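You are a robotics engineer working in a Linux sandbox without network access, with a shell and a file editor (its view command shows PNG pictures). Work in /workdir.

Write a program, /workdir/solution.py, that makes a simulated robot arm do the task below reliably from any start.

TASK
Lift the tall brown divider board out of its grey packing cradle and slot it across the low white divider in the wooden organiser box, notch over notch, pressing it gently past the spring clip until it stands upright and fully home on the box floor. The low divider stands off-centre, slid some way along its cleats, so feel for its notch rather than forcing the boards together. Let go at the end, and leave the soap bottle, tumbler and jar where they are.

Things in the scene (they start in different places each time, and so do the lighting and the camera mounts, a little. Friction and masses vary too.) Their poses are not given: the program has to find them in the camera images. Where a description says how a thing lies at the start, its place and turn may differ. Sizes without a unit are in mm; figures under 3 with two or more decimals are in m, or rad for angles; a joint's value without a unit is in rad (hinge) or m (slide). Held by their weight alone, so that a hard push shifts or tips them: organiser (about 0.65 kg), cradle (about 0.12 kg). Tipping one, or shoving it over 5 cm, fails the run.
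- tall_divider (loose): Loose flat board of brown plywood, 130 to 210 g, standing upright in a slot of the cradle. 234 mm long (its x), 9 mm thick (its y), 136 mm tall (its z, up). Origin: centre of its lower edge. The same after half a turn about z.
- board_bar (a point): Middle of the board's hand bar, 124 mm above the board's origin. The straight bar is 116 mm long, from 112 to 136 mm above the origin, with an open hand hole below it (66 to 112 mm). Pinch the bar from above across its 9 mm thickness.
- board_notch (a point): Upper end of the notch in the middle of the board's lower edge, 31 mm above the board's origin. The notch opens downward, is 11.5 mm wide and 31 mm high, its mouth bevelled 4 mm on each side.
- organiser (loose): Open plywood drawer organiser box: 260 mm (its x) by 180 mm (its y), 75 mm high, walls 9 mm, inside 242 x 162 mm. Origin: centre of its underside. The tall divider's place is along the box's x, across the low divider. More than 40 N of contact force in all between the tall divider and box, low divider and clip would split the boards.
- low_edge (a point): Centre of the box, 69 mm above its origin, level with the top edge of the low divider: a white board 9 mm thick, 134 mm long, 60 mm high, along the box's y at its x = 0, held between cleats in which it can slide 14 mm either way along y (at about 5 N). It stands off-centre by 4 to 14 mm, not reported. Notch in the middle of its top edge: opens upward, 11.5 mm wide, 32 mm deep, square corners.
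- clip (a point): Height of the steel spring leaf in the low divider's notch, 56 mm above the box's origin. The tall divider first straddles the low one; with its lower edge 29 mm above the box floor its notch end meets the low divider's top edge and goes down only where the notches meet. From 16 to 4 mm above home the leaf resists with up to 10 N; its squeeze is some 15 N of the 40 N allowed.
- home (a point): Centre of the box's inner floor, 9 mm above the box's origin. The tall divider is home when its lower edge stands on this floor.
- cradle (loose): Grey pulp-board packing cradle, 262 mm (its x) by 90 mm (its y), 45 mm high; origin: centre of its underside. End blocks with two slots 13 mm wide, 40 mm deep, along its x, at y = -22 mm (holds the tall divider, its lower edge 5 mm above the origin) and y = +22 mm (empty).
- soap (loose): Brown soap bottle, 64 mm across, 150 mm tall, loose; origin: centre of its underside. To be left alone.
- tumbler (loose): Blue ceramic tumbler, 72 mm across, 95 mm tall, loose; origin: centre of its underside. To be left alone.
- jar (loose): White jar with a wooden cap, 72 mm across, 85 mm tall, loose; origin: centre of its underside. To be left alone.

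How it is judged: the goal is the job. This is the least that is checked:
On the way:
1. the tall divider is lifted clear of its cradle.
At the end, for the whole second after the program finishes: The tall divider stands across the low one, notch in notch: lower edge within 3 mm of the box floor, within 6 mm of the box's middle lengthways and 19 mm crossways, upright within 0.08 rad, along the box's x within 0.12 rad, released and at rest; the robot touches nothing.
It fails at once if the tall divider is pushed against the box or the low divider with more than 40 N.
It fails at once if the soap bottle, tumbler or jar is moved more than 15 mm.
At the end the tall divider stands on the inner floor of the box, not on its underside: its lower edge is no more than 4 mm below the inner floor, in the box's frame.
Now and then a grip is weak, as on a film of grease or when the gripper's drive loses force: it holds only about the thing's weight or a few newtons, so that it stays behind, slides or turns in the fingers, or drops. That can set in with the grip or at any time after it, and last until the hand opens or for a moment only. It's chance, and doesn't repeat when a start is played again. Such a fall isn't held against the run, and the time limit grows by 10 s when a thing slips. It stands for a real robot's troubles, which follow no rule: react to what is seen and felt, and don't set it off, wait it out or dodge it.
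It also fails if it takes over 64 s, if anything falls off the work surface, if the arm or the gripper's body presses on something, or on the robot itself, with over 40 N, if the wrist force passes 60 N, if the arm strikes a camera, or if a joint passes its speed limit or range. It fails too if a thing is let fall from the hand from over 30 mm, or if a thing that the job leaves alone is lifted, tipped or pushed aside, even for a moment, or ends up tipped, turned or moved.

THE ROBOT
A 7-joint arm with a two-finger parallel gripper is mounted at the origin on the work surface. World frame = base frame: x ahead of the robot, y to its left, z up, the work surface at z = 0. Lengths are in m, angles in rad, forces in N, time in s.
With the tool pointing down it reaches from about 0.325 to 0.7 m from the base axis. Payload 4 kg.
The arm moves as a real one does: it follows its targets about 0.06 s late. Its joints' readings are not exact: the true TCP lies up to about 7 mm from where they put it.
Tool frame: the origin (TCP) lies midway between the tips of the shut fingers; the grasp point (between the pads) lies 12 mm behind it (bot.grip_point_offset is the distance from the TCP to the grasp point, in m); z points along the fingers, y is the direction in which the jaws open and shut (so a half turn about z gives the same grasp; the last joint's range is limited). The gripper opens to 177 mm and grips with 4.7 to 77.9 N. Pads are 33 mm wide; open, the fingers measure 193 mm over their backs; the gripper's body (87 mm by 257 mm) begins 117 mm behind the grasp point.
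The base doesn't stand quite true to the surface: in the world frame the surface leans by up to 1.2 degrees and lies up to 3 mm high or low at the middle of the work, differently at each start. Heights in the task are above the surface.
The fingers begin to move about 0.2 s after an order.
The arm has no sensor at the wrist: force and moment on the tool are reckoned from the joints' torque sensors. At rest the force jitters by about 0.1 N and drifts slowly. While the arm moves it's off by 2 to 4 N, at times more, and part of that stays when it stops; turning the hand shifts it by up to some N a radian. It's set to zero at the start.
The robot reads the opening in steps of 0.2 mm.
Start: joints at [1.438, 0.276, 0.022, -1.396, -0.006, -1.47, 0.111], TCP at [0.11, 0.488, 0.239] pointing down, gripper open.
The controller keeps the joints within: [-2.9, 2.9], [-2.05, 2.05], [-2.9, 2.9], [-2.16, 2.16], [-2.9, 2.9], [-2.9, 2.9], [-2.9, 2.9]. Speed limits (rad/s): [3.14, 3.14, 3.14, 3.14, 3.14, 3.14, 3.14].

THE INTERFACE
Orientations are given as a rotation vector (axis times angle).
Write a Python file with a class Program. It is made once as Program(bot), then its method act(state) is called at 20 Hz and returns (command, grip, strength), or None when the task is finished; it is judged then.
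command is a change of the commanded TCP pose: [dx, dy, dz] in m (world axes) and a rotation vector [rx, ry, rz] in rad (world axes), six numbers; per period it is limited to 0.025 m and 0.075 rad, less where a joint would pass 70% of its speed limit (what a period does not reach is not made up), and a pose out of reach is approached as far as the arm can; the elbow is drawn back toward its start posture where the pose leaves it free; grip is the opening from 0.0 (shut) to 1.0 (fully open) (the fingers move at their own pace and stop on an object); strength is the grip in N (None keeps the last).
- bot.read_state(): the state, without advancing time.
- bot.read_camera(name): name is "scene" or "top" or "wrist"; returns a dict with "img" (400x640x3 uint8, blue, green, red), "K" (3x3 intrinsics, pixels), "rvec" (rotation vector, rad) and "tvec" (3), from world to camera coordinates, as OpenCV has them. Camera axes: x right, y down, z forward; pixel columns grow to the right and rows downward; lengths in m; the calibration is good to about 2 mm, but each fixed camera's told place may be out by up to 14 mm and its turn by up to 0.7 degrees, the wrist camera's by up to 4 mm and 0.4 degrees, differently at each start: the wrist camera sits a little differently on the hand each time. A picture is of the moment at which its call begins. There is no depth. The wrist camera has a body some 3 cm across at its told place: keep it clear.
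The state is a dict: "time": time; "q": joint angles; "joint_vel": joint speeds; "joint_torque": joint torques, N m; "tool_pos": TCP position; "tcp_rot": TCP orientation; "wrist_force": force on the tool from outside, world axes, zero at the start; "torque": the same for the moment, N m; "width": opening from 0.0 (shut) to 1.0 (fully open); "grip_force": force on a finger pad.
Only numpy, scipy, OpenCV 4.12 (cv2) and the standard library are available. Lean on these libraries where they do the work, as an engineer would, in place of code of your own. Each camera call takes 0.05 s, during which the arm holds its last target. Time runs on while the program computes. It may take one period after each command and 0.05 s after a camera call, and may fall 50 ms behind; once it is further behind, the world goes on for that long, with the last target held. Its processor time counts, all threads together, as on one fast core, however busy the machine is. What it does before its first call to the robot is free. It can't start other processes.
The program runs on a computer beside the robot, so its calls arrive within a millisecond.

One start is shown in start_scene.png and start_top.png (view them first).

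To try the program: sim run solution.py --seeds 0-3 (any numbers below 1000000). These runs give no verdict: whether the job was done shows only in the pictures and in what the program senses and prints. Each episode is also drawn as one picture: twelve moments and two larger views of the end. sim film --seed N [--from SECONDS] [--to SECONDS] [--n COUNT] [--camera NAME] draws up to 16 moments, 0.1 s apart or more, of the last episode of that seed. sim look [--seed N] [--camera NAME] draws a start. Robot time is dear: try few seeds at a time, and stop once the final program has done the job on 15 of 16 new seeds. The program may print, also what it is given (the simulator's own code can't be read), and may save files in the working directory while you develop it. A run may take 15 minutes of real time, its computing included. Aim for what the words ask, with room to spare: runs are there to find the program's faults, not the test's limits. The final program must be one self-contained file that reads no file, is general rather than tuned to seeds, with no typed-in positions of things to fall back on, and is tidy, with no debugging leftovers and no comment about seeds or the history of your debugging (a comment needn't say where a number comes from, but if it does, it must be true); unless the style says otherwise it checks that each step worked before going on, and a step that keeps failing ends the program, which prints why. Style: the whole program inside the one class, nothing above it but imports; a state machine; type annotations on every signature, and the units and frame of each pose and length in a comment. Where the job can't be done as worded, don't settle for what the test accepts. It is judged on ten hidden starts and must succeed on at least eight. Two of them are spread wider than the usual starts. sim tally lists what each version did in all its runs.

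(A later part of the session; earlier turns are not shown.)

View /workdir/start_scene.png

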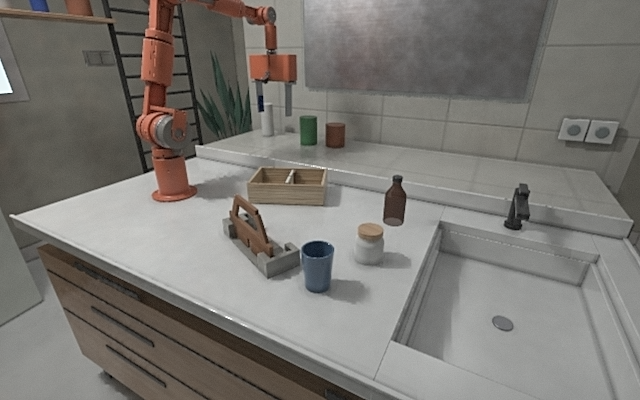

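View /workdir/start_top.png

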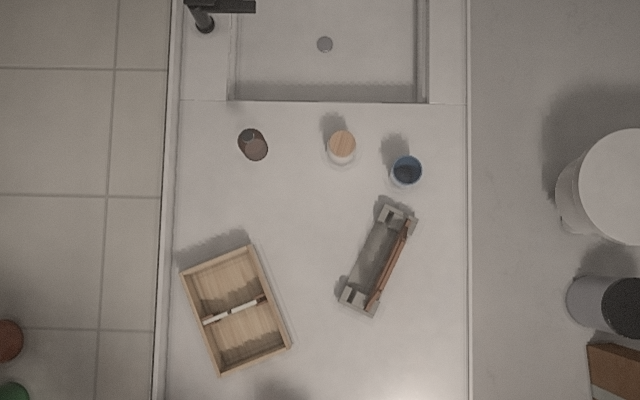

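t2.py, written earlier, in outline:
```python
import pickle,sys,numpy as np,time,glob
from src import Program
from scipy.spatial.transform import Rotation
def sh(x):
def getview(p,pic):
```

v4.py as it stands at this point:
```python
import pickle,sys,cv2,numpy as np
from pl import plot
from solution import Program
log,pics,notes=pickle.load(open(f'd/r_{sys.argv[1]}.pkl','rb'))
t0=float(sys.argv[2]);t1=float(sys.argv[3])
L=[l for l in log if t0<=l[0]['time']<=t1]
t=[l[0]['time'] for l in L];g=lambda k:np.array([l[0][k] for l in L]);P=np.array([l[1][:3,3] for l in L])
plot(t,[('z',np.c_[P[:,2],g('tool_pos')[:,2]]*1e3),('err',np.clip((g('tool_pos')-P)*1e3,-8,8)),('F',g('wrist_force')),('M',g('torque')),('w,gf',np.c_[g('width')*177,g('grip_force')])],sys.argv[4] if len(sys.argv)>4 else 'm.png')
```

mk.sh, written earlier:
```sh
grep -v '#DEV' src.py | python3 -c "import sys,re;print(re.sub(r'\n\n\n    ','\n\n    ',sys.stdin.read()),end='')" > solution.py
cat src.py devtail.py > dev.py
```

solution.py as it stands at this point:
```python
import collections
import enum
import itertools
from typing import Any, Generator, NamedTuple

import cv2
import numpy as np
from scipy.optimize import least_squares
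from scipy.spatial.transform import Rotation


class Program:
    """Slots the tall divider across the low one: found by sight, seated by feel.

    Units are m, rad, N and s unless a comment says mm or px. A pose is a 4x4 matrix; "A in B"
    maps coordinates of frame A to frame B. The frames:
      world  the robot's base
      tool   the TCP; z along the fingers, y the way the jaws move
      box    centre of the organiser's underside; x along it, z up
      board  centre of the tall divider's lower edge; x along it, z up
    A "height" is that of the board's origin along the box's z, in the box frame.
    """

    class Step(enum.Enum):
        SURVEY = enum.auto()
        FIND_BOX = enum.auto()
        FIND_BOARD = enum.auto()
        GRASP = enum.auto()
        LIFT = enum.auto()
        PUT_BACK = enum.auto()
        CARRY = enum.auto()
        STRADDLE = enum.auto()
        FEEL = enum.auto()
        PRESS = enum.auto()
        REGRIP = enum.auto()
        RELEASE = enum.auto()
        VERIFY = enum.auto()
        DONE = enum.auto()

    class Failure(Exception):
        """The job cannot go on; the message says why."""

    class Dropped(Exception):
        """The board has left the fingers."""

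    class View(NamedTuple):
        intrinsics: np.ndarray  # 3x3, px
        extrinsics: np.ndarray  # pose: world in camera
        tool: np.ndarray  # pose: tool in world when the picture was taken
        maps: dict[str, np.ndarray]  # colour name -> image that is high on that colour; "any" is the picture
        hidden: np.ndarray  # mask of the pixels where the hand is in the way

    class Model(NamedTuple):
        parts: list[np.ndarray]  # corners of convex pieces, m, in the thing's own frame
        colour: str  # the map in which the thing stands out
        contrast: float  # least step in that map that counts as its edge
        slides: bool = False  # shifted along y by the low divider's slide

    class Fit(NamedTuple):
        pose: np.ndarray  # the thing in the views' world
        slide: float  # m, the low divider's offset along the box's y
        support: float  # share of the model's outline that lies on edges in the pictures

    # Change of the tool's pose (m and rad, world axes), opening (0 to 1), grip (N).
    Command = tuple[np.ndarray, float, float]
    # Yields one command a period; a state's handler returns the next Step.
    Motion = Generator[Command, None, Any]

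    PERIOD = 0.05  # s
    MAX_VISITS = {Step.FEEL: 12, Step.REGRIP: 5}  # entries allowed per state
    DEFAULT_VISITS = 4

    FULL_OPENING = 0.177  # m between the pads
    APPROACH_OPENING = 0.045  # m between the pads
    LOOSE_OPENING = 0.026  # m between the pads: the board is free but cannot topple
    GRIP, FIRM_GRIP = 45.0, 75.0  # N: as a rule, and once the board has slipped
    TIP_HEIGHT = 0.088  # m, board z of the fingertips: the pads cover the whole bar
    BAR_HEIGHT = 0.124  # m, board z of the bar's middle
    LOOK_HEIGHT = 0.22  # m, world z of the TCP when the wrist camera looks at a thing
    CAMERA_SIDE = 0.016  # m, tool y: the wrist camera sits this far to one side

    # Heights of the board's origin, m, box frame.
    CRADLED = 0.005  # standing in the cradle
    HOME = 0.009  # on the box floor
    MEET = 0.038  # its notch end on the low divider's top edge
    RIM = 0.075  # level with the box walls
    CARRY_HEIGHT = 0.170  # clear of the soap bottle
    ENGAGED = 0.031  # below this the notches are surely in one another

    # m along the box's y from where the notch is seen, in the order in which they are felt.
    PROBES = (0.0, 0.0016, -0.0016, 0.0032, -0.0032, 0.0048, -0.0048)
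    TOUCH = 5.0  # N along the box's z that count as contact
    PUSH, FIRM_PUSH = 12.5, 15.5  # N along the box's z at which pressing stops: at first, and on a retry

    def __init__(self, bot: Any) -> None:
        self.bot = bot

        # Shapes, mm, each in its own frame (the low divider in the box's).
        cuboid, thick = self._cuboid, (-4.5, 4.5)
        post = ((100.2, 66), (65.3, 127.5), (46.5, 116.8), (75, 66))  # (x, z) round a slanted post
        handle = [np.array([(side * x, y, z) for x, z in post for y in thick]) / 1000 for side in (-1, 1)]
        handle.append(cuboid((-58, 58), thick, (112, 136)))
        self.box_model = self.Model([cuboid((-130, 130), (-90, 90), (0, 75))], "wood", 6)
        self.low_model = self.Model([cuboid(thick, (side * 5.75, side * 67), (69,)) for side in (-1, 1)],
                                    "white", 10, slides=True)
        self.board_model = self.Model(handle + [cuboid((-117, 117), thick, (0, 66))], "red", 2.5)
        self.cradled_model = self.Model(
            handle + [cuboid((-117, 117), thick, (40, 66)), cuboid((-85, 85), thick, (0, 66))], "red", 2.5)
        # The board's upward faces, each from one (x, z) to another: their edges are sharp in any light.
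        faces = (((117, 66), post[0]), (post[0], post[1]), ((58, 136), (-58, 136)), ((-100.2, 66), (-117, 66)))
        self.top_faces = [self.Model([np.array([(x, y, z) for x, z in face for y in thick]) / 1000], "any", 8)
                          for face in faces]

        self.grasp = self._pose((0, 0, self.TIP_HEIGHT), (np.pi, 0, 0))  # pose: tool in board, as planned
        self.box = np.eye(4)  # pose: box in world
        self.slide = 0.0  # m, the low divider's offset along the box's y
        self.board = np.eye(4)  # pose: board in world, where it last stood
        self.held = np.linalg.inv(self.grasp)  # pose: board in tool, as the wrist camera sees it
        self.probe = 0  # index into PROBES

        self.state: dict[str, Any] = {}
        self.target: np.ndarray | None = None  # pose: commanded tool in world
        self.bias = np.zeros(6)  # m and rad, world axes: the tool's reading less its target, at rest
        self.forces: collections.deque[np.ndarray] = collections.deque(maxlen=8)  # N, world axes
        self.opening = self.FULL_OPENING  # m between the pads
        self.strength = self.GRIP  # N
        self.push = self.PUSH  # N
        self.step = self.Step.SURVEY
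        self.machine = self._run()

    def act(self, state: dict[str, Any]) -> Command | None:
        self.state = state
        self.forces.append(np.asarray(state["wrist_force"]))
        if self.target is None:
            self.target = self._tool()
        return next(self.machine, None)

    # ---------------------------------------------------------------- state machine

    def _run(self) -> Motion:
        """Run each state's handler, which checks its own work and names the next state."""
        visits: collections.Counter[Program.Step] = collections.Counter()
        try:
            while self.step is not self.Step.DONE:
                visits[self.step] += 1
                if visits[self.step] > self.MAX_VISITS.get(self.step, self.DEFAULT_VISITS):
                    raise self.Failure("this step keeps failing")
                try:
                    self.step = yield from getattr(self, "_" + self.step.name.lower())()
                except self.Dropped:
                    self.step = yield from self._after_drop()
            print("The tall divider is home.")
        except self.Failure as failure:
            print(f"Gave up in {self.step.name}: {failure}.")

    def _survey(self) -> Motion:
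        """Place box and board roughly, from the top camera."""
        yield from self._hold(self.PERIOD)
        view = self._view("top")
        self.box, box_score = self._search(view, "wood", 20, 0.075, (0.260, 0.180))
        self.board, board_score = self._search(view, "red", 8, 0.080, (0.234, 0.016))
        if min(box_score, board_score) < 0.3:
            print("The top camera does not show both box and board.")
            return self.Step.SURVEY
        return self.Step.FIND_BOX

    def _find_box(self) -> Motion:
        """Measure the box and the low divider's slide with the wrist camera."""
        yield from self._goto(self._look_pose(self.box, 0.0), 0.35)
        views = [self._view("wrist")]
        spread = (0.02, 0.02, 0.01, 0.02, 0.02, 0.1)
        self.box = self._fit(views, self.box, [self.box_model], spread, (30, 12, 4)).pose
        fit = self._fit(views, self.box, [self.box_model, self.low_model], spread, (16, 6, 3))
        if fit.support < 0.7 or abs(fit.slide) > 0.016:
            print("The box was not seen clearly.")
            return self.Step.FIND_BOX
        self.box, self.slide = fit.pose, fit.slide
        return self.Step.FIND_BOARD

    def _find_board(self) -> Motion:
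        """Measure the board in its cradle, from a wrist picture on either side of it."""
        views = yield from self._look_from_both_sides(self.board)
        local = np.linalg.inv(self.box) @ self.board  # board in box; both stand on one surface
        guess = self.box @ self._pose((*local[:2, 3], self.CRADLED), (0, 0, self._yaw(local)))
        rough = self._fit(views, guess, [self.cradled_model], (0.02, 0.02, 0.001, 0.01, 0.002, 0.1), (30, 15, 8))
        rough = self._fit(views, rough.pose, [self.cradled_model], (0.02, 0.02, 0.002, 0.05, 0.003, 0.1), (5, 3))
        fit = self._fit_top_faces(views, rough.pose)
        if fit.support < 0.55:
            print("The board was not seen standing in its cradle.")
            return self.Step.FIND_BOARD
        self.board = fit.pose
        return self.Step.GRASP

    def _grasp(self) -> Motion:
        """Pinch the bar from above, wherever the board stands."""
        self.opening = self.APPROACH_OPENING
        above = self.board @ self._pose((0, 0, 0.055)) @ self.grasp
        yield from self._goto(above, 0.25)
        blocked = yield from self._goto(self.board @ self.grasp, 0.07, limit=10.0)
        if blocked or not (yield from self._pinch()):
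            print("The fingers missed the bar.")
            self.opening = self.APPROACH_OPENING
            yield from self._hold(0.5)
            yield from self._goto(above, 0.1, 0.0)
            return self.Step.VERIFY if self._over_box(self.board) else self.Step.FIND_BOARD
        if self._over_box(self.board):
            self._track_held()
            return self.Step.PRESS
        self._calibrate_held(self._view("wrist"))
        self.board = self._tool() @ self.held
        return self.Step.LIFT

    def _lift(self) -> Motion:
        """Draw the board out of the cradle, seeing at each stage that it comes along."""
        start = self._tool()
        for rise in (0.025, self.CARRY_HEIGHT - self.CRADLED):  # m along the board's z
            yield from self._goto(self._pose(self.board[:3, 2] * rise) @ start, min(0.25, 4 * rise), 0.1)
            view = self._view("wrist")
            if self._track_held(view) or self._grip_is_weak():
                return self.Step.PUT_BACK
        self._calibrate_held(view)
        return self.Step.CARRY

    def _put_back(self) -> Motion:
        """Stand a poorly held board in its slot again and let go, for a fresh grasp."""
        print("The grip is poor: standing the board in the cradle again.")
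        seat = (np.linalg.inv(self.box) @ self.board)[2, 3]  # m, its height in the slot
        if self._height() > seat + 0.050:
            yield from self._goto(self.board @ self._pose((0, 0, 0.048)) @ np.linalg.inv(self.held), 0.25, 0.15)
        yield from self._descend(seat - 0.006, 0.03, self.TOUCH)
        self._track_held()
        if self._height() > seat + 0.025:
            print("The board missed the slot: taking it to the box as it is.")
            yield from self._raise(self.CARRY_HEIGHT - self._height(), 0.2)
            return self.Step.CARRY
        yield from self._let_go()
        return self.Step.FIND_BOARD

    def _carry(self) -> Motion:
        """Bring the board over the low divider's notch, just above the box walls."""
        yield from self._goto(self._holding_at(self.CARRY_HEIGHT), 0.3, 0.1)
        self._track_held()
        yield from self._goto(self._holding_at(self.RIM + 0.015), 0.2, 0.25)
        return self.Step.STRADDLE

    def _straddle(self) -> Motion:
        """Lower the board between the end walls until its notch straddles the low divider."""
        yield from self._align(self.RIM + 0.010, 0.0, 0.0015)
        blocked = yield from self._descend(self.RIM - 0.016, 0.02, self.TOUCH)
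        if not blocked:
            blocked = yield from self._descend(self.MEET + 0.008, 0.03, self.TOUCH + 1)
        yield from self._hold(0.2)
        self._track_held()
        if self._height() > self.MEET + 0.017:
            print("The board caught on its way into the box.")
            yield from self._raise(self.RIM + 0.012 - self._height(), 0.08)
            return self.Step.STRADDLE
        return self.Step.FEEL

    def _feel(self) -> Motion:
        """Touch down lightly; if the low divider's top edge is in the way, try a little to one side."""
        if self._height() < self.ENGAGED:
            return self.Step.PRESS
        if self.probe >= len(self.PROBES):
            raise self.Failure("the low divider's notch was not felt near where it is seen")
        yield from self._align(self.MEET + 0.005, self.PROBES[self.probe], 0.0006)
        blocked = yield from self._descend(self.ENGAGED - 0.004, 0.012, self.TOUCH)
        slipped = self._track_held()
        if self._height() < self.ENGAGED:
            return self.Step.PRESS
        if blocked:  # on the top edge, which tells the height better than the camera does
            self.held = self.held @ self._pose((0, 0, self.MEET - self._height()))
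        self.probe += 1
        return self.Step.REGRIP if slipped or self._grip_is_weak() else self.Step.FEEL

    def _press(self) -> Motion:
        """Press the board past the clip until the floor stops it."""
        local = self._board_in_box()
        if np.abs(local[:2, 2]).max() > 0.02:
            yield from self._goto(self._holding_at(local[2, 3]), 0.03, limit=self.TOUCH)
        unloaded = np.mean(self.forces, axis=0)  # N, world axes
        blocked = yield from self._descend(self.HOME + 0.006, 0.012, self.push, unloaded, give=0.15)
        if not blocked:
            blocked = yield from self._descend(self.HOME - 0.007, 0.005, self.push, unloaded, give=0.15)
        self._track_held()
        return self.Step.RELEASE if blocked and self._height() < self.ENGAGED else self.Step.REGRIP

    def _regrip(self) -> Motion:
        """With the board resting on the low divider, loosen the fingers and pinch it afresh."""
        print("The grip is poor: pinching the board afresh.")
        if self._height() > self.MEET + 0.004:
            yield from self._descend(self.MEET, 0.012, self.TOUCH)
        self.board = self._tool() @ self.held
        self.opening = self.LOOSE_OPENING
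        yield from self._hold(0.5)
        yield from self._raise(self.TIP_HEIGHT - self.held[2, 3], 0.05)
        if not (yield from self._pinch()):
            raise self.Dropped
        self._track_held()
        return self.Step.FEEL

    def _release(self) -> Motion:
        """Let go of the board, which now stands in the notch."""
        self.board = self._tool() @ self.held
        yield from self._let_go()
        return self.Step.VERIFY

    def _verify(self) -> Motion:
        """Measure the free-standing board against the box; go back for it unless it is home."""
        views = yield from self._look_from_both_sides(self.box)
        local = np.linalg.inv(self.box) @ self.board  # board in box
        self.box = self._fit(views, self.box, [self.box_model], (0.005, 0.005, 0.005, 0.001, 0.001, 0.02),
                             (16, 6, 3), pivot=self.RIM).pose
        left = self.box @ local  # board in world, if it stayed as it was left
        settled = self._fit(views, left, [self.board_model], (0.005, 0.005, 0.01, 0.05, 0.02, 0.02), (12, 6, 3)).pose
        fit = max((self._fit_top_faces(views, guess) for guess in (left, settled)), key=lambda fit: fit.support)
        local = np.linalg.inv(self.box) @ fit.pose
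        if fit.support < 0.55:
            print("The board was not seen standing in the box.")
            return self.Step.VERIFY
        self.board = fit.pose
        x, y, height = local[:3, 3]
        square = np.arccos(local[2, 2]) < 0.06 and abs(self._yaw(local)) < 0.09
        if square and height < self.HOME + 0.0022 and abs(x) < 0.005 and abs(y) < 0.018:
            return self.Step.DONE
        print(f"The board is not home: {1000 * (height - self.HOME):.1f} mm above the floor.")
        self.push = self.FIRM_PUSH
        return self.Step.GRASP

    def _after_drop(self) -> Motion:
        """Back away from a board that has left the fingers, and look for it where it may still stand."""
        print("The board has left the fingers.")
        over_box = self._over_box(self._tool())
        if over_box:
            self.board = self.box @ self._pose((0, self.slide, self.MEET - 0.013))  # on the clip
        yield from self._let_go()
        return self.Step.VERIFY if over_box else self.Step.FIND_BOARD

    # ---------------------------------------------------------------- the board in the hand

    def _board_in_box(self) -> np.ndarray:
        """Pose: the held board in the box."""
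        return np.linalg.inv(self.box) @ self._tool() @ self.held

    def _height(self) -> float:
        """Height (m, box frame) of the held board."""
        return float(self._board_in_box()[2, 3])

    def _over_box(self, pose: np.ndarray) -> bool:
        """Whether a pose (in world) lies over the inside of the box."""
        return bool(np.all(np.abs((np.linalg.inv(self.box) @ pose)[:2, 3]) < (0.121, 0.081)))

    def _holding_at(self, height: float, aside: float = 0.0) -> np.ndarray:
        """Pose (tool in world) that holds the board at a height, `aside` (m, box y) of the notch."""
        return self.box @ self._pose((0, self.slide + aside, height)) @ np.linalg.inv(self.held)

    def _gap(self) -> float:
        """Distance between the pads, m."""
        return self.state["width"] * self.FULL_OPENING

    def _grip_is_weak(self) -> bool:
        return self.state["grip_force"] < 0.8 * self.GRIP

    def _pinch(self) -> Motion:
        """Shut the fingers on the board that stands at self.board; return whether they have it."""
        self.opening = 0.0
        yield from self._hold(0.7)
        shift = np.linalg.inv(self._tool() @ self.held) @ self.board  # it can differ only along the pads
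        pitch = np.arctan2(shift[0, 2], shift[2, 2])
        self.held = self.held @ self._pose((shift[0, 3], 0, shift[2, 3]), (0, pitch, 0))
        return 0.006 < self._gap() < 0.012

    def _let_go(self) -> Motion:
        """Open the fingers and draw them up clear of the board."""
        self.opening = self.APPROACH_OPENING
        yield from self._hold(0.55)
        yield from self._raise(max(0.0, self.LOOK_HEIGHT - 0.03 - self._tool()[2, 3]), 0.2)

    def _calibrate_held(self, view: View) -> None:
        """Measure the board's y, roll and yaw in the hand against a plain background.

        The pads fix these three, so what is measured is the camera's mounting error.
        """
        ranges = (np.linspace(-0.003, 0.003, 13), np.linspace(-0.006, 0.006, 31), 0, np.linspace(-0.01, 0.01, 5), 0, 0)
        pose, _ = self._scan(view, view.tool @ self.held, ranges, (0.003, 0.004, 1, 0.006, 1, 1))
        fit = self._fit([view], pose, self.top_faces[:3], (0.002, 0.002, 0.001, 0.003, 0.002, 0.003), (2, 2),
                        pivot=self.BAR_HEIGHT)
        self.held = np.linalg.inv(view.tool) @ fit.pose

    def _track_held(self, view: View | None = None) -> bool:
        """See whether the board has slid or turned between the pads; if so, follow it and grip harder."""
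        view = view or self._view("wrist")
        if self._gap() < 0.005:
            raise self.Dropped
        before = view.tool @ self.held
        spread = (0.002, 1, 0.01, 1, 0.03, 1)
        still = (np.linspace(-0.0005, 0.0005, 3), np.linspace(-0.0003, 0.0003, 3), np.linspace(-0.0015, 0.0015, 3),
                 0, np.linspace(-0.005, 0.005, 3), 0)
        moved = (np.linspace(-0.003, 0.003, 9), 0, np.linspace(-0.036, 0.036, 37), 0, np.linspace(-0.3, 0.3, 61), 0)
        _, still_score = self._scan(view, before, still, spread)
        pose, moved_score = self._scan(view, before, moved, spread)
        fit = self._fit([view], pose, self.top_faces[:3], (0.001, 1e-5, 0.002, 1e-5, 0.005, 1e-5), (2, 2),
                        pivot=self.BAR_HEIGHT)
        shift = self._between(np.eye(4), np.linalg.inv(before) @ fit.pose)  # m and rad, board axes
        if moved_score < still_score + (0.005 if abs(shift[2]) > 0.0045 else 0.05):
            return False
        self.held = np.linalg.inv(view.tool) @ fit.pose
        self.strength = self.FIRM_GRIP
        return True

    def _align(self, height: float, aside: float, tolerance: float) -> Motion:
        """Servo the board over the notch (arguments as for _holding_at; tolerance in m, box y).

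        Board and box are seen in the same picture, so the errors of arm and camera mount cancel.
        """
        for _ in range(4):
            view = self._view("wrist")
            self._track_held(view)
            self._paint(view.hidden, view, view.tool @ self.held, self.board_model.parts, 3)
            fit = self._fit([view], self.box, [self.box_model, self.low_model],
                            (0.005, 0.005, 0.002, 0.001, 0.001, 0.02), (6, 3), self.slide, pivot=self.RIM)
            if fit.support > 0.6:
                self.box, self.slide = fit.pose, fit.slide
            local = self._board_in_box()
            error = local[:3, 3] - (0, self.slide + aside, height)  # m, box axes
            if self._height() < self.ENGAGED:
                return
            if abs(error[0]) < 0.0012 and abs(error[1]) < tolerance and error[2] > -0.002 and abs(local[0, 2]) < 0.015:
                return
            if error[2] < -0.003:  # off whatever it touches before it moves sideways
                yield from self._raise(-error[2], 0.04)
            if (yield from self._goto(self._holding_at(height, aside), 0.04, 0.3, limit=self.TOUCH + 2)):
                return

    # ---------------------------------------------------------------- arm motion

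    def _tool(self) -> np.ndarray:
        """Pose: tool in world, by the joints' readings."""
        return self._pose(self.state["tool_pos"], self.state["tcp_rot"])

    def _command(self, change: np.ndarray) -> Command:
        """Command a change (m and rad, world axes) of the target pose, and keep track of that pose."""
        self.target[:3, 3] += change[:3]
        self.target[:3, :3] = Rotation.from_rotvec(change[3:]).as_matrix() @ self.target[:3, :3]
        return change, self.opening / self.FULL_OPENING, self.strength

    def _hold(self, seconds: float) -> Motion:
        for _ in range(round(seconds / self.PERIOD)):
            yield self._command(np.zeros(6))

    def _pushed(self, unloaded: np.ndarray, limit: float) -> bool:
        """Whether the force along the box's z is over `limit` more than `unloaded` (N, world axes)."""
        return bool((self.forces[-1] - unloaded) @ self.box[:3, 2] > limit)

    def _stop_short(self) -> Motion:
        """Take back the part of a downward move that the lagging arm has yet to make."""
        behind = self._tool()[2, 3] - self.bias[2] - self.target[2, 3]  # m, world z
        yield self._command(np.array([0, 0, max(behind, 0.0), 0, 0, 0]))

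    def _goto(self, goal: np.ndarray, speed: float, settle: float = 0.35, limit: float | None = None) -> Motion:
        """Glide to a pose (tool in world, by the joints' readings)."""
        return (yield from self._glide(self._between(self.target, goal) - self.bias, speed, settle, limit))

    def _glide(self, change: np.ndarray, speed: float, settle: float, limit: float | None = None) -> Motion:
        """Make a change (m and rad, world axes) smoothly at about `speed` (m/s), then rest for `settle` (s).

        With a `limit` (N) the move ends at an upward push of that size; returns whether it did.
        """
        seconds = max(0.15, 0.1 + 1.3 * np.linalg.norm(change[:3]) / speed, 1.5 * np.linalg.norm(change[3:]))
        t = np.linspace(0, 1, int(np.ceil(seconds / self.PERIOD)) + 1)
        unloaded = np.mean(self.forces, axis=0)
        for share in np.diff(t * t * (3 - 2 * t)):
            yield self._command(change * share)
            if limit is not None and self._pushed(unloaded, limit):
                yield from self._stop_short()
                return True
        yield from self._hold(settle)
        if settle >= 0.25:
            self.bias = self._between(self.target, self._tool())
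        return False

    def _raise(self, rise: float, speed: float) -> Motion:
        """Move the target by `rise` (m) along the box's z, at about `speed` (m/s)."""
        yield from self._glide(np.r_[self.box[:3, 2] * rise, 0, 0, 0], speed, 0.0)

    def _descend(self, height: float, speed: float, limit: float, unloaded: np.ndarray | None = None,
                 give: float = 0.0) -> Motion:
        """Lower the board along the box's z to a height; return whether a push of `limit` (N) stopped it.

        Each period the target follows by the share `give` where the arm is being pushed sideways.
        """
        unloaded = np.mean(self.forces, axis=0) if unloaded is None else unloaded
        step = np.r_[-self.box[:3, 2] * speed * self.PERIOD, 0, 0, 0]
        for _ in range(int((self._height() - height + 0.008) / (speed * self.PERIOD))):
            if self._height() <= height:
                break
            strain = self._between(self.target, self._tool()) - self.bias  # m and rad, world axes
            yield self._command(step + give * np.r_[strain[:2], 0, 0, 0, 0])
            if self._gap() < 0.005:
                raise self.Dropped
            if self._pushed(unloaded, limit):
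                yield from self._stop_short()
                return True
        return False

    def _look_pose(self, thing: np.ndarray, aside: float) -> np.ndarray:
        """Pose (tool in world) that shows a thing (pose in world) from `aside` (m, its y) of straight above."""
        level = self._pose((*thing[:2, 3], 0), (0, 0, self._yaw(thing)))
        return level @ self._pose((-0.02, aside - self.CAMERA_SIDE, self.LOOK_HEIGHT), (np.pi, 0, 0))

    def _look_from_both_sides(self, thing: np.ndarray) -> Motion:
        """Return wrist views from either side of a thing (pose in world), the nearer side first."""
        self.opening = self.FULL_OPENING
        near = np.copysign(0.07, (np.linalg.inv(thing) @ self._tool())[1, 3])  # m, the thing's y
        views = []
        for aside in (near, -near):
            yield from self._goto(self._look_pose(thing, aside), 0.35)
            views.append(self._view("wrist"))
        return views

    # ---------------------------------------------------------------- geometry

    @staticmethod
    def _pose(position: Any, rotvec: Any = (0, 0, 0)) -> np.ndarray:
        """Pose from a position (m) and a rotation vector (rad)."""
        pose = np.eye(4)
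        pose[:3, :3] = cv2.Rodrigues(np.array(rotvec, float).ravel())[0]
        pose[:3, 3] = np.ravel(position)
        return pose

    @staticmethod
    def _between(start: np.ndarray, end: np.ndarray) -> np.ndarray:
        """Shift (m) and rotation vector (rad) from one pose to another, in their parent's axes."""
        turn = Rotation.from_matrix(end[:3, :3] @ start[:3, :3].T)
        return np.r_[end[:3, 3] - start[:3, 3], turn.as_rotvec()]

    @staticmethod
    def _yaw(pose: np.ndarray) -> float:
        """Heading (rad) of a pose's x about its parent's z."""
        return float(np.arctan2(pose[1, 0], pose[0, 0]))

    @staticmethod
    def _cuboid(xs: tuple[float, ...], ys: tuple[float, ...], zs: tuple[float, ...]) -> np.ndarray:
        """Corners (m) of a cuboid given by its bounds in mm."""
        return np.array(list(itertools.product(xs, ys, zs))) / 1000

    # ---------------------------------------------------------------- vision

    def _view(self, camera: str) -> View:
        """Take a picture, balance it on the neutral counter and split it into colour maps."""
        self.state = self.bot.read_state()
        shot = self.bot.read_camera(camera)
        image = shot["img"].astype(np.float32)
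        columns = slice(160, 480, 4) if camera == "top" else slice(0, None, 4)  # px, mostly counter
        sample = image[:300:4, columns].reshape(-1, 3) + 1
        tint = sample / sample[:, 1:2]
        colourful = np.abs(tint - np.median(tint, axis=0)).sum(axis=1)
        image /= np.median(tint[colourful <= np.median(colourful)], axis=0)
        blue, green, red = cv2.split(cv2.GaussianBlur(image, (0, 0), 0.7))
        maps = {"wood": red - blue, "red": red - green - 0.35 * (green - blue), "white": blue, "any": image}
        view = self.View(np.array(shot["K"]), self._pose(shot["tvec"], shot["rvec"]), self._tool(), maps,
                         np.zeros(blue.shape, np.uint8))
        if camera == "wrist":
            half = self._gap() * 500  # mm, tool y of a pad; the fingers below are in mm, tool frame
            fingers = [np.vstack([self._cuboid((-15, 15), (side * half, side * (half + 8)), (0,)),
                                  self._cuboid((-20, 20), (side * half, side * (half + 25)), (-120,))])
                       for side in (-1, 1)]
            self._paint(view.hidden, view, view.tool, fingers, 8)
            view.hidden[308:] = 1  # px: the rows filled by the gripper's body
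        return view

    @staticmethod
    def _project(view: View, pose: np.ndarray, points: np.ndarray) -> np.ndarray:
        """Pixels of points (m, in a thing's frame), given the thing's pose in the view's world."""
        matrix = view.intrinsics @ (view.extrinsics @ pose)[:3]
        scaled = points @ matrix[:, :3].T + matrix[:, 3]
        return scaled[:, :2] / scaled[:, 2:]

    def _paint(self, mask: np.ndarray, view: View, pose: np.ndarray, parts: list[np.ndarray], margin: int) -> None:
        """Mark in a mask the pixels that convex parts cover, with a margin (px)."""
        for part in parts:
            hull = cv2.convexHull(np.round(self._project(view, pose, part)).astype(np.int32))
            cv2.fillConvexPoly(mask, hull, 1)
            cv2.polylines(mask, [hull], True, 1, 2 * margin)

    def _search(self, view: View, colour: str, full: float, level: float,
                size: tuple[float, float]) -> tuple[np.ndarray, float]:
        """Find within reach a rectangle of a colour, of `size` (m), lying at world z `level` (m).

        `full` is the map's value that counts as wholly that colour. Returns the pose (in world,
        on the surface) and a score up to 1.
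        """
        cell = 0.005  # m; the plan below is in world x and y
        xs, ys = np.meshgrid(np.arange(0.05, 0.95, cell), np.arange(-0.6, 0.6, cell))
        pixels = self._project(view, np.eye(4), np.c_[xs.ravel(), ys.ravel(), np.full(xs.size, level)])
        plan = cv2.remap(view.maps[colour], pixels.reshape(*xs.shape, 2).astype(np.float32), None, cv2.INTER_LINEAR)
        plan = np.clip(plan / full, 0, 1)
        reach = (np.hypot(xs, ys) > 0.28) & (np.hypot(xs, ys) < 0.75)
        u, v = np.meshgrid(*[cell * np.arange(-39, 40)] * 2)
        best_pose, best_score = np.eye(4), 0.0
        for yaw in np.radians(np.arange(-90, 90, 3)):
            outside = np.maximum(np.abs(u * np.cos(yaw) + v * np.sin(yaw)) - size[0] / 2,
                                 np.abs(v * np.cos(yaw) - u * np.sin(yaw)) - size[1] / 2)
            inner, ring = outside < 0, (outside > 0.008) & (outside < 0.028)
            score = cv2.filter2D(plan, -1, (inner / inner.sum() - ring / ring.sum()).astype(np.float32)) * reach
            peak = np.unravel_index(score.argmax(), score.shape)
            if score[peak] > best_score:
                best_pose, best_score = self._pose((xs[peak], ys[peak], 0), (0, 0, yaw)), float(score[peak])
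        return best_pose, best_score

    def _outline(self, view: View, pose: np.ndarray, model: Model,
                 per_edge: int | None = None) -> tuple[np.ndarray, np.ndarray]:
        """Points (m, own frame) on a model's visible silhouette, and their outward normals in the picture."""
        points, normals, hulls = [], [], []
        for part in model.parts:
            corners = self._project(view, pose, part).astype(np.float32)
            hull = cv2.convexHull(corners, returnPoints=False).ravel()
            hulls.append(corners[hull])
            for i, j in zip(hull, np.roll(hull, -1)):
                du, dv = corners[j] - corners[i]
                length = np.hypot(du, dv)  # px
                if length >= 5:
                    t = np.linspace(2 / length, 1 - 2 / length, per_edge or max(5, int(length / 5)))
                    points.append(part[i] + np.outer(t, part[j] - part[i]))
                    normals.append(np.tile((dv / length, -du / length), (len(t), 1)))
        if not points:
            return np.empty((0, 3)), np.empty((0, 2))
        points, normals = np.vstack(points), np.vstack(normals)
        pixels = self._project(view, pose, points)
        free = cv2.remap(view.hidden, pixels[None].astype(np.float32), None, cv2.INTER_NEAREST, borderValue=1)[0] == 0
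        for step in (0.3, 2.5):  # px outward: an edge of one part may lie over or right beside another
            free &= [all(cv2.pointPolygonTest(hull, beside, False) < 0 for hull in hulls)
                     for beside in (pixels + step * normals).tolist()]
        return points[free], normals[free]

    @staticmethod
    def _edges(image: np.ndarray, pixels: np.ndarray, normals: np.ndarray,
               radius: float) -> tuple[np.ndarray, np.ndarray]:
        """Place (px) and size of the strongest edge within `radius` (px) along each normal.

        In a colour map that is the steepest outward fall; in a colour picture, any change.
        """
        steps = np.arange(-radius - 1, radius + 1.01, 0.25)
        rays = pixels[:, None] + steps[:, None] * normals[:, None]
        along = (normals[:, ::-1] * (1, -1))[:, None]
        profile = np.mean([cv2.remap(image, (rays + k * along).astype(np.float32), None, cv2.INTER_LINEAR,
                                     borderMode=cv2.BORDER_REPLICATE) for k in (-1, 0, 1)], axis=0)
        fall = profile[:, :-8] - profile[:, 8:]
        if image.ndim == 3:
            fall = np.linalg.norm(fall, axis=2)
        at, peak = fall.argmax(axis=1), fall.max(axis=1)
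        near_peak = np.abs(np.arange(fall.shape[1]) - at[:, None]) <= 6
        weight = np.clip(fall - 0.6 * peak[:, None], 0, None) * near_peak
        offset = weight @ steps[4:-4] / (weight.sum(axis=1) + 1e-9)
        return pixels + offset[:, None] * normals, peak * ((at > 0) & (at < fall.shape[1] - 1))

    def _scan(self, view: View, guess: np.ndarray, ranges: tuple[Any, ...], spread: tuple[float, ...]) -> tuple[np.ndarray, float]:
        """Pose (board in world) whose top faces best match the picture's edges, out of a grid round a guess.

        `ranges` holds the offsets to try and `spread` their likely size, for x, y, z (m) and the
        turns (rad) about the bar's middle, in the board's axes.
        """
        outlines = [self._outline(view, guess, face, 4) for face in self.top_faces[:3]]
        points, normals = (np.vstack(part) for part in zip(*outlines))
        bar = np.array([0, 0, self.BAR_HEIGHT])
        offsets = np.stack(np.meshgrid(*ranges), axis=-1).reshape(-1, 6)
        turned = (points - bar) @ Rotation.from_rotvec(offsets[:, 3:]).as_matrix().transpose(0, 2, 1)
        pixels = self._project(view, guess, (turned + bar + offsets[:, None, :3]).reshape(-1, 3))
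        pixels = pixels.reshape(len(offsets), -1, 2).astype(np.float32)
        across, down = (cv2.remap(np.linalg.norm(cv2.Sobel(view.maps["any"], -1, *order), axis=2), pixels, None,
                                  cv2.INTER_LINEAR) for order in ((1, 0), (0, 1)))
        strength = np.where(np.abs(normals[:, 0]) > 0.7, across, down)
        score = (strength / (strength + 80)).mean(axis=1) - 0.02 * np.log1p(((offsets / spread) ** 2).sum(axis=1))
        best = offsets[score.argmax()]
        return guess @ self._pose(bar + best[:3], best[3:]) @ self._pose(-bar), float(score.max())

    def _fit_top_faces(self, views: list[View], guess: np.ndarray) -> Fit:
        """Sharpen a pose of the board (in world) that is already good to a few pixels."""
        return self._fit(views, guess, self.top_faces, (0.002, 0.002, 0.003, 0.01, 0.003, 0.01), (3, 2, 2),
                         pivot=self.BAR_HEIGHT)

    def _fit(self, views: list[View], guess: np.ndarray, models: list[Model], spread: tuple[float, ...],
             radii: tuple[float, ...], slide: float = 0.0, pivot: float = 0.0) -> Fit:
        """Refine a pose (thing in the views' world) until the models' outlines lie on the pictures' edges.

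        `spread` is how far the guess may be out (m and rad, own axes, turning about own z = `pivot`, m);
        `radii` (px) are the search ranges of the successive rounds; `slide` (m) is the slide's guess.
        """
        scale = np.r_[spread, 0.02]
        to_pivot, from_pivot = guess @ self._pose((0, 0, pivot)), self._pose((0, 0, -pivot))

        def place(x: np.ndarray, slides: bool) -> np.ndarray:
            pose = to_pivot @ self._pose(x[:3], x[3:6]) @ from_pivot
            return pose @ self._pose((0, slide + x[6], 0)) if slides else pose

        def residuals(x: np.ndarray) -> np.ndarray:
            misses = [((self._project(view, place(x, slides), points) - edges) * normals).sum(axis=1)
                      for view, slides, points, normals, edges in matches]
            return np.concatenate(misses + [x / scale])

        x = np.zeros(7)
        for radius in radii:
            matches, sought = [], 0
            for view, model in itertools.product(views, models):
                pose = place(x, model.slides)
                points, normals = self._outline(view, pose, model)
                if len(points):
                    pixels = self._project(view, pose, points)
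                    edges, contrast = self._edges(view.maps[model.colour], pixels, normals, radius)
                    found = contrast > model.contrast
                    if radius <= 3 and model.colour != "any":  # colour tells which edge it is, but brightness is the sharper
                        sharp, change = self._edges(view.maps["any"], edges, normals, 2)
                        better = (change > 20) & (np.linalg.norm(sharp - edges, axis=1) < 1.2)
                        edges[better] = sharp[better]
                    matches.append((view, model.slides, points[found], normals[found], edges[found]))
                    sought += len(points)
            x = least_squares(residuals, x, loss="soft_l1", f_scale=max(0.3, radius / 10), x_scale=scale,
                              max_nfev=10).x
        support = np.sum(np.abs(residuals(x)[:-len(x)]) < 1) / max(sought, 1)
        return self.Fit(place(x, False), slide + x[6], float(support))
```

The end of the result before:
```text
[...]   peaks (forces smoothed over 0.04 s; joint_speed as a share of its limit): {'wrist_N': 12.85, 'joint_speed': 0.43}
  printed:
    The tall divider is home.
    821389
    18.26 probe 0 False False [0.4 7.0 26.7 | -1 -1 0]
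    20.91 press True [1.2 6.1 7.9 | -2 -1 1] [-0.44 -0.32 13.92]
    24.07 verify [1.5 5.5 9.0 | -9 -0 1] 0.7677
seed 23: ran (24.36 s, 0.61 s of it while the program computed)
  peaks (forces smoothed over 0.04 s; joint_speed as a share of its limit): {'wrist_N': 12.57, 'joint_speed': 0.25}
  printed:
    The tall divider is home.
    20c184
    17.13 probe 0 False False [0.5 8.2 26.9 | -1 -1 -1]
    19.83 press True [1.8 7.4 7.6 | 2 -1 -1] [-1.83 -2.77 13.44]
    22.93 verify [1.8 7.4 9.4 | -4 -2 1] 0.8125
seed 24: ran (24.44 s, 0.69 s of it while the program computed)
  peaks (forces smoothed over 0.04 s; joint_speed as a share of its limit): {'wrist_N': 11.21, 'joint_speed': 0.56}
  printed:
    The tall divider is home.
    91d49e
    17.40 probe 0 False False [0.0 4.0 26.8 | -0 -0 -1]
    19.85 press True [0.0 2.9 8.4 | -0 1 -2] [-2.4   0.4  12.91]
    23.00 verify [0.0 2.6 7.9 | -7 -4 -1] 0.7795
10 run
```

```bash
cd /workdir; cat > t9.py <<'E'
from t2 import *
for f in sorted(glob.glob('d/r_*.pkl')):
    p=Program(None);log,pics,notes=pickle.load(open(f,'rb'))
    gf=[(l[0]['time'],l[0]['grip_force']) for l in log if l[0]['width']*177<9.3 and 0<l[0]['grip_force']<40]
    H=np.array([np.r_[n[3][2],n[4]] for t,i,n in notes if n[0]=='held' and not isinstance(n[3],str)])
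    for t,i,n in notes:
        if n[0]=='box':b0=n[1]
        if n[0]=='align':p.box=n[1]
        if n[0]=='verify':
            views=[getview(p,pics[i-1]),getview(p,pics[i])]
            bj=p._fit(views,p.box,[p.box_model],(.005,)*3+(.001,.001,.02),(16,6,3),pivot=.075).pose
            print(f,sh(np.linalg.inv(b0)@bj),'dz',H[:,0].min().round(1),H[:,0].max().round(1),'gain %.3f'%H[:,1].max(),np.round([gf[0],gf[-1]],1).tolist() if len(gf)>3 else '')
E
python3 t9.py; sed -n '/PRESS/,$p' d/r_3ee59c.txt; python3 v4.py e5092f 16 23
```

View /workdir/m.png

```text
d/r_01b1d3.pkl [ 0.2  2.1 -0.3 -0.   0.6 -1.3] dz -2.6 2.1 gain 0.023 
d/r_05b8bf.pkl [-0.1  0.5 -0.6  0.1  0.2  0.1] dz -0.8 0.0 gain 0.000 
d/r_20c184.pkl [-0.4  0.2 -0.4  0.2  0.6  0.6] dz -0.8 2.6 gain 0.001 
d/r_3ee59c.pkl [-0.   0.1 -0.2  0.9  4.2 -0.2] dz -5.5 8.9 gain 0.017 
d/r_821389.pkl [ 0.2  0.6 -0.6 -0.1 -0.4 -0.7] dz -2.6 0.3 gain 0.000 
d/r_91d49e.pkl [-0.3  0.5 -1.   0.   4.3 -2.1] dz -6.2 3.7 gain -0.001 
d/r_9d438f.pkl [ 0.2  0.9 -0.6  0.3  0.6 -0.5] dz -1.1 2.0 gain 0.004 [[8.9, 34.2], [10.9, 29.6]]
d/r_e5092f.pkl [ 2.7  4.4 -0.5  0.7  0.  -2.7] dz -0.8 2.9 gain -0.000 
d/r_e8c13b.pkl [-0.2  0.3 -0.3  0.2 -0.3 -0.3] dz -3.3 0.2 gain 0.000 
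d/r_e9f14e.pkl [-0.7  0.5 -1.2  1.2 14.7 -0.3] dz -1.0 1.9 gain 0.001 
17.15 step PRESS
20.70 press False [0.7 7.9 2.0 | -1 -1 2] [2.55 3.92 4.64]
20.70 held [-1.7 -1.8 78.4 | -0 -0 1] 0.6711 [-0.86 -0.    8.87 -0.    1.45 -0.  ] 0.01666 8.078 45
20.70 slip [-0.86 -0.    8.87 -0.    1.45 -0.  ] 0.6711 0.01666
20.70 step REGRIP
22.38 held [-0.7 -1.8 87.7 | -0 3 1] 0.6623 [ 0.34 -0.   -0.56 -0.   -2.29 -0.  ] -0.007331 7.894 75
22.38 step FEEL
22.38 step PRESS
23.18 press True [-0.0 7.7 10.8 | -1 -0 2] [-2.1   0.87  7.78]
23.18 held [-1.0 -1.8 87.5 | -0 1 1] 0.6494 [ 0.07 -0.   -0.34 -0.   -0.35 -0.  ] -0.007232 7.894 75
23.18 step RELEASE
24.52 step VERIFY
26.27 verify [0.7 9.3 8.2 | 5 -6 -3] 0.707
```

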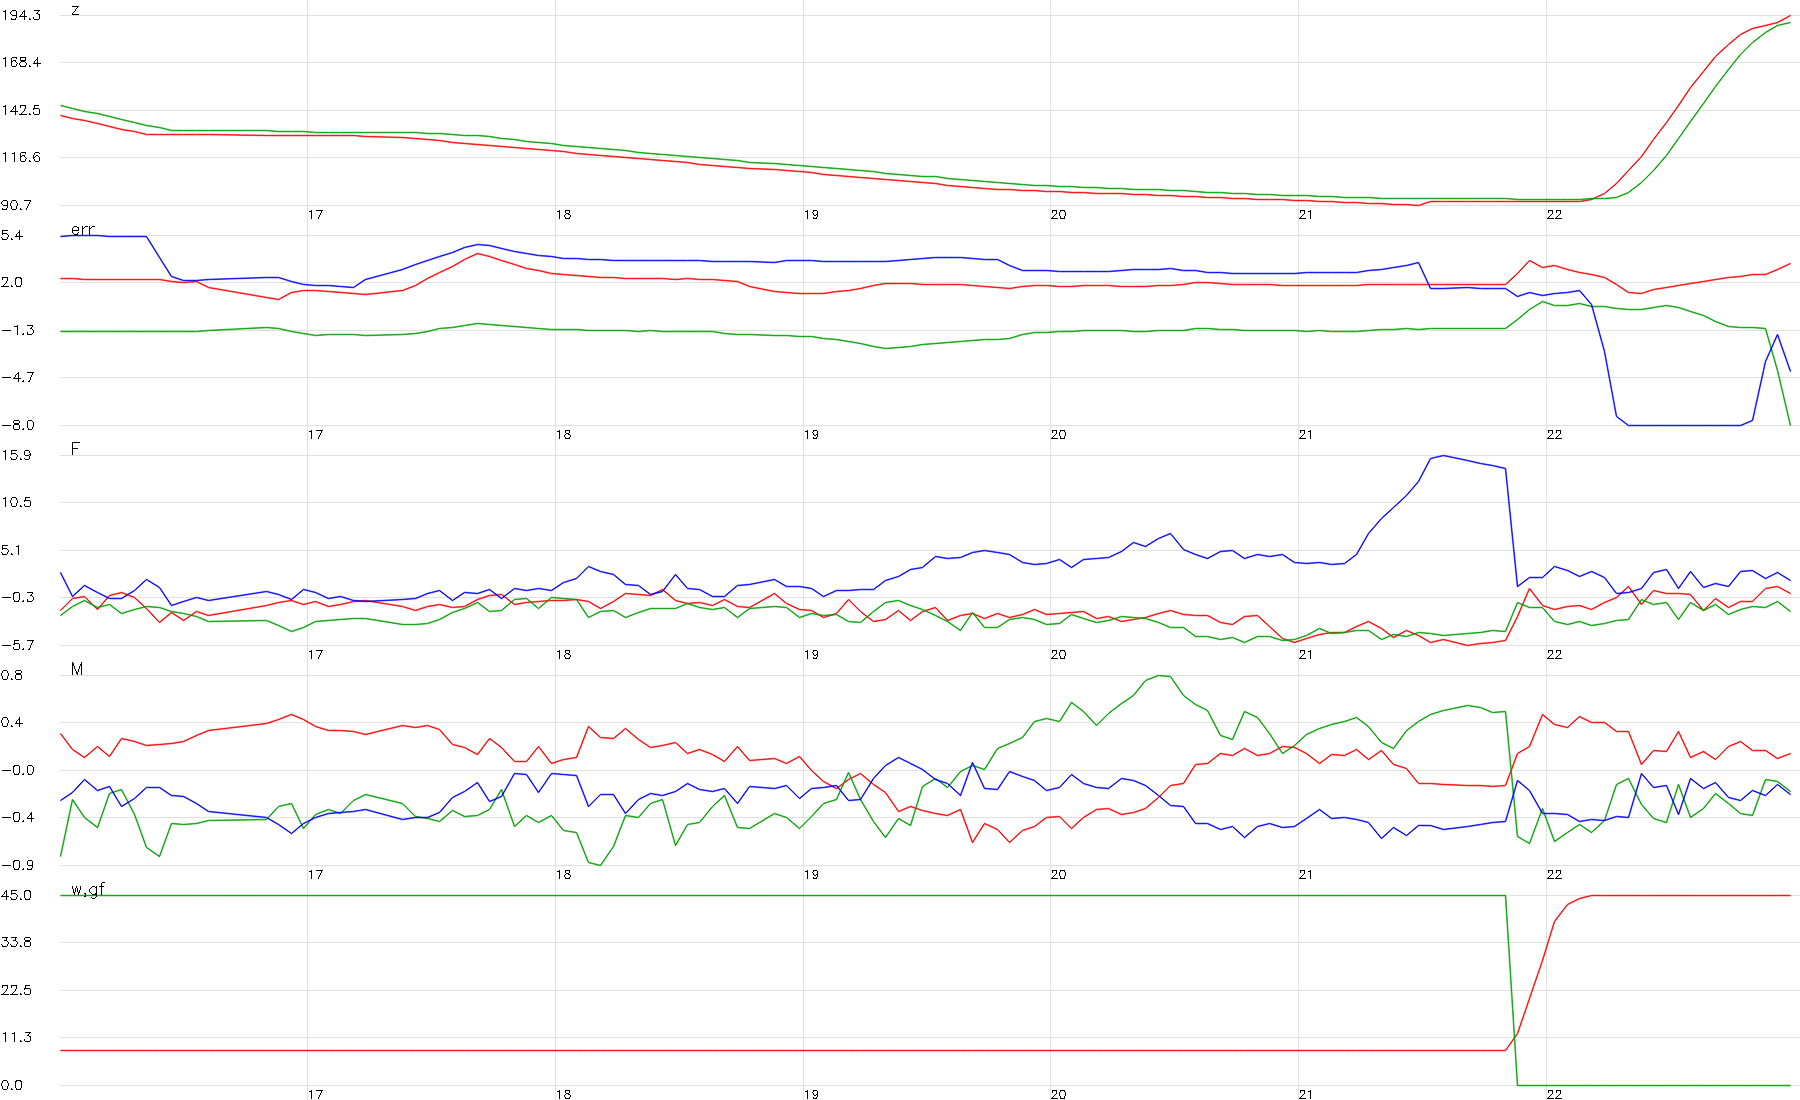

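```bash
cd /workdir; python3 - <<'E'
s=open('src.py').read()
def rep(a,b,n=1):
    global s
    assert s.count(a)>=1,a
    s=s.replace(a,b)
def between(a,b,new):
    global s
    i=s.index(a);j=s.index(b,i);s=s[:i]+new+s[j:]
rep('''        unloaded = np.mean(self.forces, axis=0)  # N, world axes
        blocked''','''        self.bias[:2] += self._strain()[:2]  # nothing pushes the arm sideways yet
        unloaded = np.mean(self.forces, axis=0)  # N, world axes
        blocked''')
rep('''        return self.Step.RELEASE if blocked and self._height() < self.ENGAGED else self.Step.REGRIP
''','''        if blocked and self._height() < self.HOME + 0.010:
            return self.Step.RELEASE
        if blocked:
            self.push = self.FIRM_PUSH
        return self.Step.REGRIP
''')
rep("The grip is poor: pinching the board afresh.","The board does not follow the fingers: pinching it afresh.")
rep('''            strain = self._between(self.target, self._tool()) - self.bias  # m and rad, world axes
            yield self._command(step + give * np.r_[strain[:2], 0, 0, 0, 0])
''','''            yield self._command(step + give * np.r_[self._strain()[:2], 0, 0, 0, 0])
''')
rep('''        behind = self._tool()[2, 3] - self.bias[2] - self.target[2, 3]  # m, world z
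        yield self._command(np.array([0, 0, max(behind, 0.0), 0, 0, 0]))
''','''        yield self._command(np.array([0, 0, max(self._strain()[2], 0.0), 0, 0, 0]))
''')
rep('''    def _command(self''','''    def _strain(self) -> np.ndarray:
        """How far (m and rad, world axes) the tool is from where its target would bring it to rest."""
        return self._between(self.target, self._tool()) - self.bias

    def _command(self''')
between("        With a `limit` (N) the move ends","    def _raise",'''        The path curves round the base, so that it stays within reach. With a `limit` (N) the move
        ends at an upward push of that size; returns whether it did.
        """
        start = complex(*self.target[:2, 3])  # m, world x + iy
        swing = np.log((start + complex(*change[:2])) / start)
        length = np.hypot(abs(start * swing) * np.exp(swing.real / 2), change[2])  # m
        seconds = max(0.15, 0.1 + 1.3 * length / speed, 1.5 * np.linalg.norm(change[3:]))
        t = np.linspace(0, 1, int(np.ceil(seconds / self.PERIOD)) + 1)
        progress = t * t * (3 - 2 * t)
        unloaded = np.mean(self.forces, axis=0)  # N, world axes
        for share, shift in zip(np.diff(progress), np.diff(start * np.exp(swing * progress))):
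            yield self._command(np.r_[shift.real, shift.imag, share * change[2:]])
            if limit is not None and self._pushed(unloaded, limit):
                yield from self._stop_short()
                return True
        yield from self._hold(settle)
        if settle >= 0.25 or (settle > 0 and np.linalg.norm(self._strain()[:3]) > 0.008):
            self.bias += self._strain()  # the arm is at rest, or part of the move was out of its reach
        return False

''')
rep("np.linspace(-0.036, 0.036, 37)","np.linspace(-0.044, 0.044, 45)")
open('src.py','w').write(s)
E
sh mk.sh
cat > inj.py <<'E'

Dev=Program
class Program(Dev):
    fired=False
    def shift(s,dz,dp=0,dy=0):
        s.held=s.held@s._pose((0,dy,.124+dz),(0,dp,0))@s._pose((0,0,-.124))
    def drop(s):
        s.opening=.014
        yield from s._hold(.45)
        s.opening=0.
        yield from s._hold(.4)
    def _carry(s):
        if not s.fired and MODE=='slide': s.fired=True;s.shift(.015,.06)
        if not s.fired and MODE=='aside': s.fired=True;s.slide0=True
        return (yield from Dev._carry(s))
    def _feel(s):
        if MODE=='aside': s.PROBES=tuple(p+.0035 for p in Dev.PROBES)
        if MODE=='asideweak':
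            s.PROBES=tuple(p+.002 for p in Dev.PROBES)
            s._grip_is_weak=lambda:s.probe==1
        return (yield from Dev._feel(s))
    def _straddle(s):
        if not s.fired and MODE=='dropbox':
            s.fired=True
            yield from s._align(s.RIM+.004,0,.0005)
            yield from s.drop()
        return (yield from Dev._straddle(s))
    def _lift(s):
        if not s.fired and MODE=='stay':
            s.fired=True;s.opening=.0115;s._grip_is_weak=lambda:False
            yield from s._hold(.4)
        if not s.fired and MODE=='top':
            s._grip_is_weak=lambda:(not s.fired and s._height()>.1 and not setattr(s,'fired',True))
        return (yield from Dev._lift(s))
    def _press(s):
        if not s.fired and MODE=='onclip':
            s.fired=True
            yield from s._descend(.02,.012,12)
            return s.Step.RELEASE
        return (yield from Dev._press(s))
E
i=30; for m in slide aside asideweak dropbox stay top onclip; do (cat dev.py inj.py; echo "MODE='$m'") > inj_$m.py; echo "== $m"; sim run inj_$m.py --seeds $i | grep -v -e drawn -e printed; i=$((i+1)); done
```

```text
== slide
seed 30: ran (25.27 s, 0.92 s of it while the program computed)
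  peaks (forces smoothed over 0.04 s; joint_speed as a share of its limit): {'wrist_N': 12.31, 'joint_speed': 0.26}
    The tall divider is home.
    40a12e
    13.12 slip [  8.31  -0.   -13.76   0.   -60.94  -0.  ] 0.7662 0.0444
    18.23 probe 0 False False [1.5 8.0 26.5 | 1 -2 0]
    20.57 press True [1.9 8.4 9.2 | 2 -3 -0] [-3.57  0.42 12.86]
    23.82 verify [1.5 5.6 8.5 | -10 -4 1] 0.8135
1 run
== aside
seed 31: ran (33.38 s, 1.43 s of it while the program computed)
  peaks (forces smoothed over 0.04 s; joint_speed as a share of its limit): {'wrist_N': 15.3, 'joint_speed': 0.33}
    The board was not seen standing in the box.
    The tall divider is home.
    90fc7f
    19.61 probe 0 True False [-0.7 9.6 37.3 | -0 2 1]
    21.39 probe 1 True False [2.1 11.3 38.1 | -0 -2 -1]
    24.54 probe 2 False False [-0.7 6.0 26.9 | -3 0 0]
    27.14 press True [-1.2 12.7 9.0 | -1 0 -0] [-2.12 -4.51 13.83]
    30.25 verify [-12.7 5.2 9.2 | -5 2 0] 0.5354
    31.93 verify [-1.1 4.7 9.0 | -9 -1 0] 0.7852
1 run
== asideweak
seed 32: ran (25.53 s, 0.93 s of it while the program computed)
  peaks (forces smoothed over 0.04 s; joint_speed as a share of its limit): {'wrist_N': 9.94, 'joint_speed': 0.24}
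    The tall divider is home.
    d7eb4f
    18.00 probe 0 False False [-0.3 12.3 26.6 | -1 -1 -2]
    20.93 press True [-0.0 11.7 6.9 | -1 -1 -2] [-1.87 -2.74 12.7 ]
    24.10 verify [-0.6 12.1 9.4 | -5 -3 -5] 0.7344
1 run
== dropbox
seed 33: ran (18.42 s, 0.62 s of it while the program computed)
  peaks (forces smoothed over 0.04 s; joint_speed as a share of its limit): {'wrist_N': 3.91, 'joint_speed': 0.25}
    The board has left the fingers.
    The tall divider is home.
    daca40
    14.38 dropped
    16.98 verify [-0.4 5.6 10.3 | -11 4 -2] 0.8071
1 run
== stay
seed 34: ran (32.82 s, 1.07 s of it while the program computed)
  peaks (forces smoothed over 0.04 s; joint_speed as a share of its limit): {'wrist_N': 10.91, 'joint_speed': 0.34}
    The grip is poor: standing the board in the cradle again.
    The tall divider is home.
    2554bb
    9.73 slip [ -1.22  -0.   -21.6    0.    10.32  -0.  ] 0.6104 0.09363
    10.37 putback [0.2 -1.1 -7.5 | -3 6 0]
    25.59 probe 0 False False [0.7 5.0 26.9 | -0 0 -1]
    28.20 press True [0.5 4.5 8.0 | -1 0 -1] [-1.66  0.57 13.09]
    31.38 verify [0.3 4.4 9.2 | -5 -2 -2] 0.7255
1 run
== top
seed 35: ran (37.21 s, 0.96 s of it while the program computed)
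  peaks (forces smoothed over 0.04 s; joint_speed as a share of its limit): {'wrist_N': 16.12, 'joint_speed': 0.3}
    The grip is poor: standing the board in the cradle again.
    The tall divider is home.
    bfbdcf
    14.38 putback [0.5 -0.4 -0.1 | -0 -0 0]
    29.65 probe 0 False False [0.0 7.4 26.9 | 0 -1 -1]
    32.61 press True [0.4 6.4 6.5 | -1 -1 -1] [ 2.19  0.98 13.67]
    35.76 verify [-0.1 6.1 9.0 | -5 -0 0] 0.8164
1 run
== onclip
seed 36: ran (31.68 s, 0.93 s of it while the program computed)
  peaks (forces smoothed over 0.04 s; joint_speed as a share of its limit): {'wrist_N': 13.8, 'joint_speed': 0.36}
    The board is not home: 10.4 mm above the floor.
    The tall divider is home.
    c6e767
    17.88 probe 0 False False [1.3 12.4 26.8 | -1 0 2]
    21.65 verify [1.4 11.5 19.4 | -18 -0 -2] 0.848
    27.08 press True [1.8 7.8 9.4 | -16 -1 -2] [-2.54  5.43 17.11]
    30.25 verify [1.2 11.4 8.9 | -11 -0 -2] 0.8937
1 run
```

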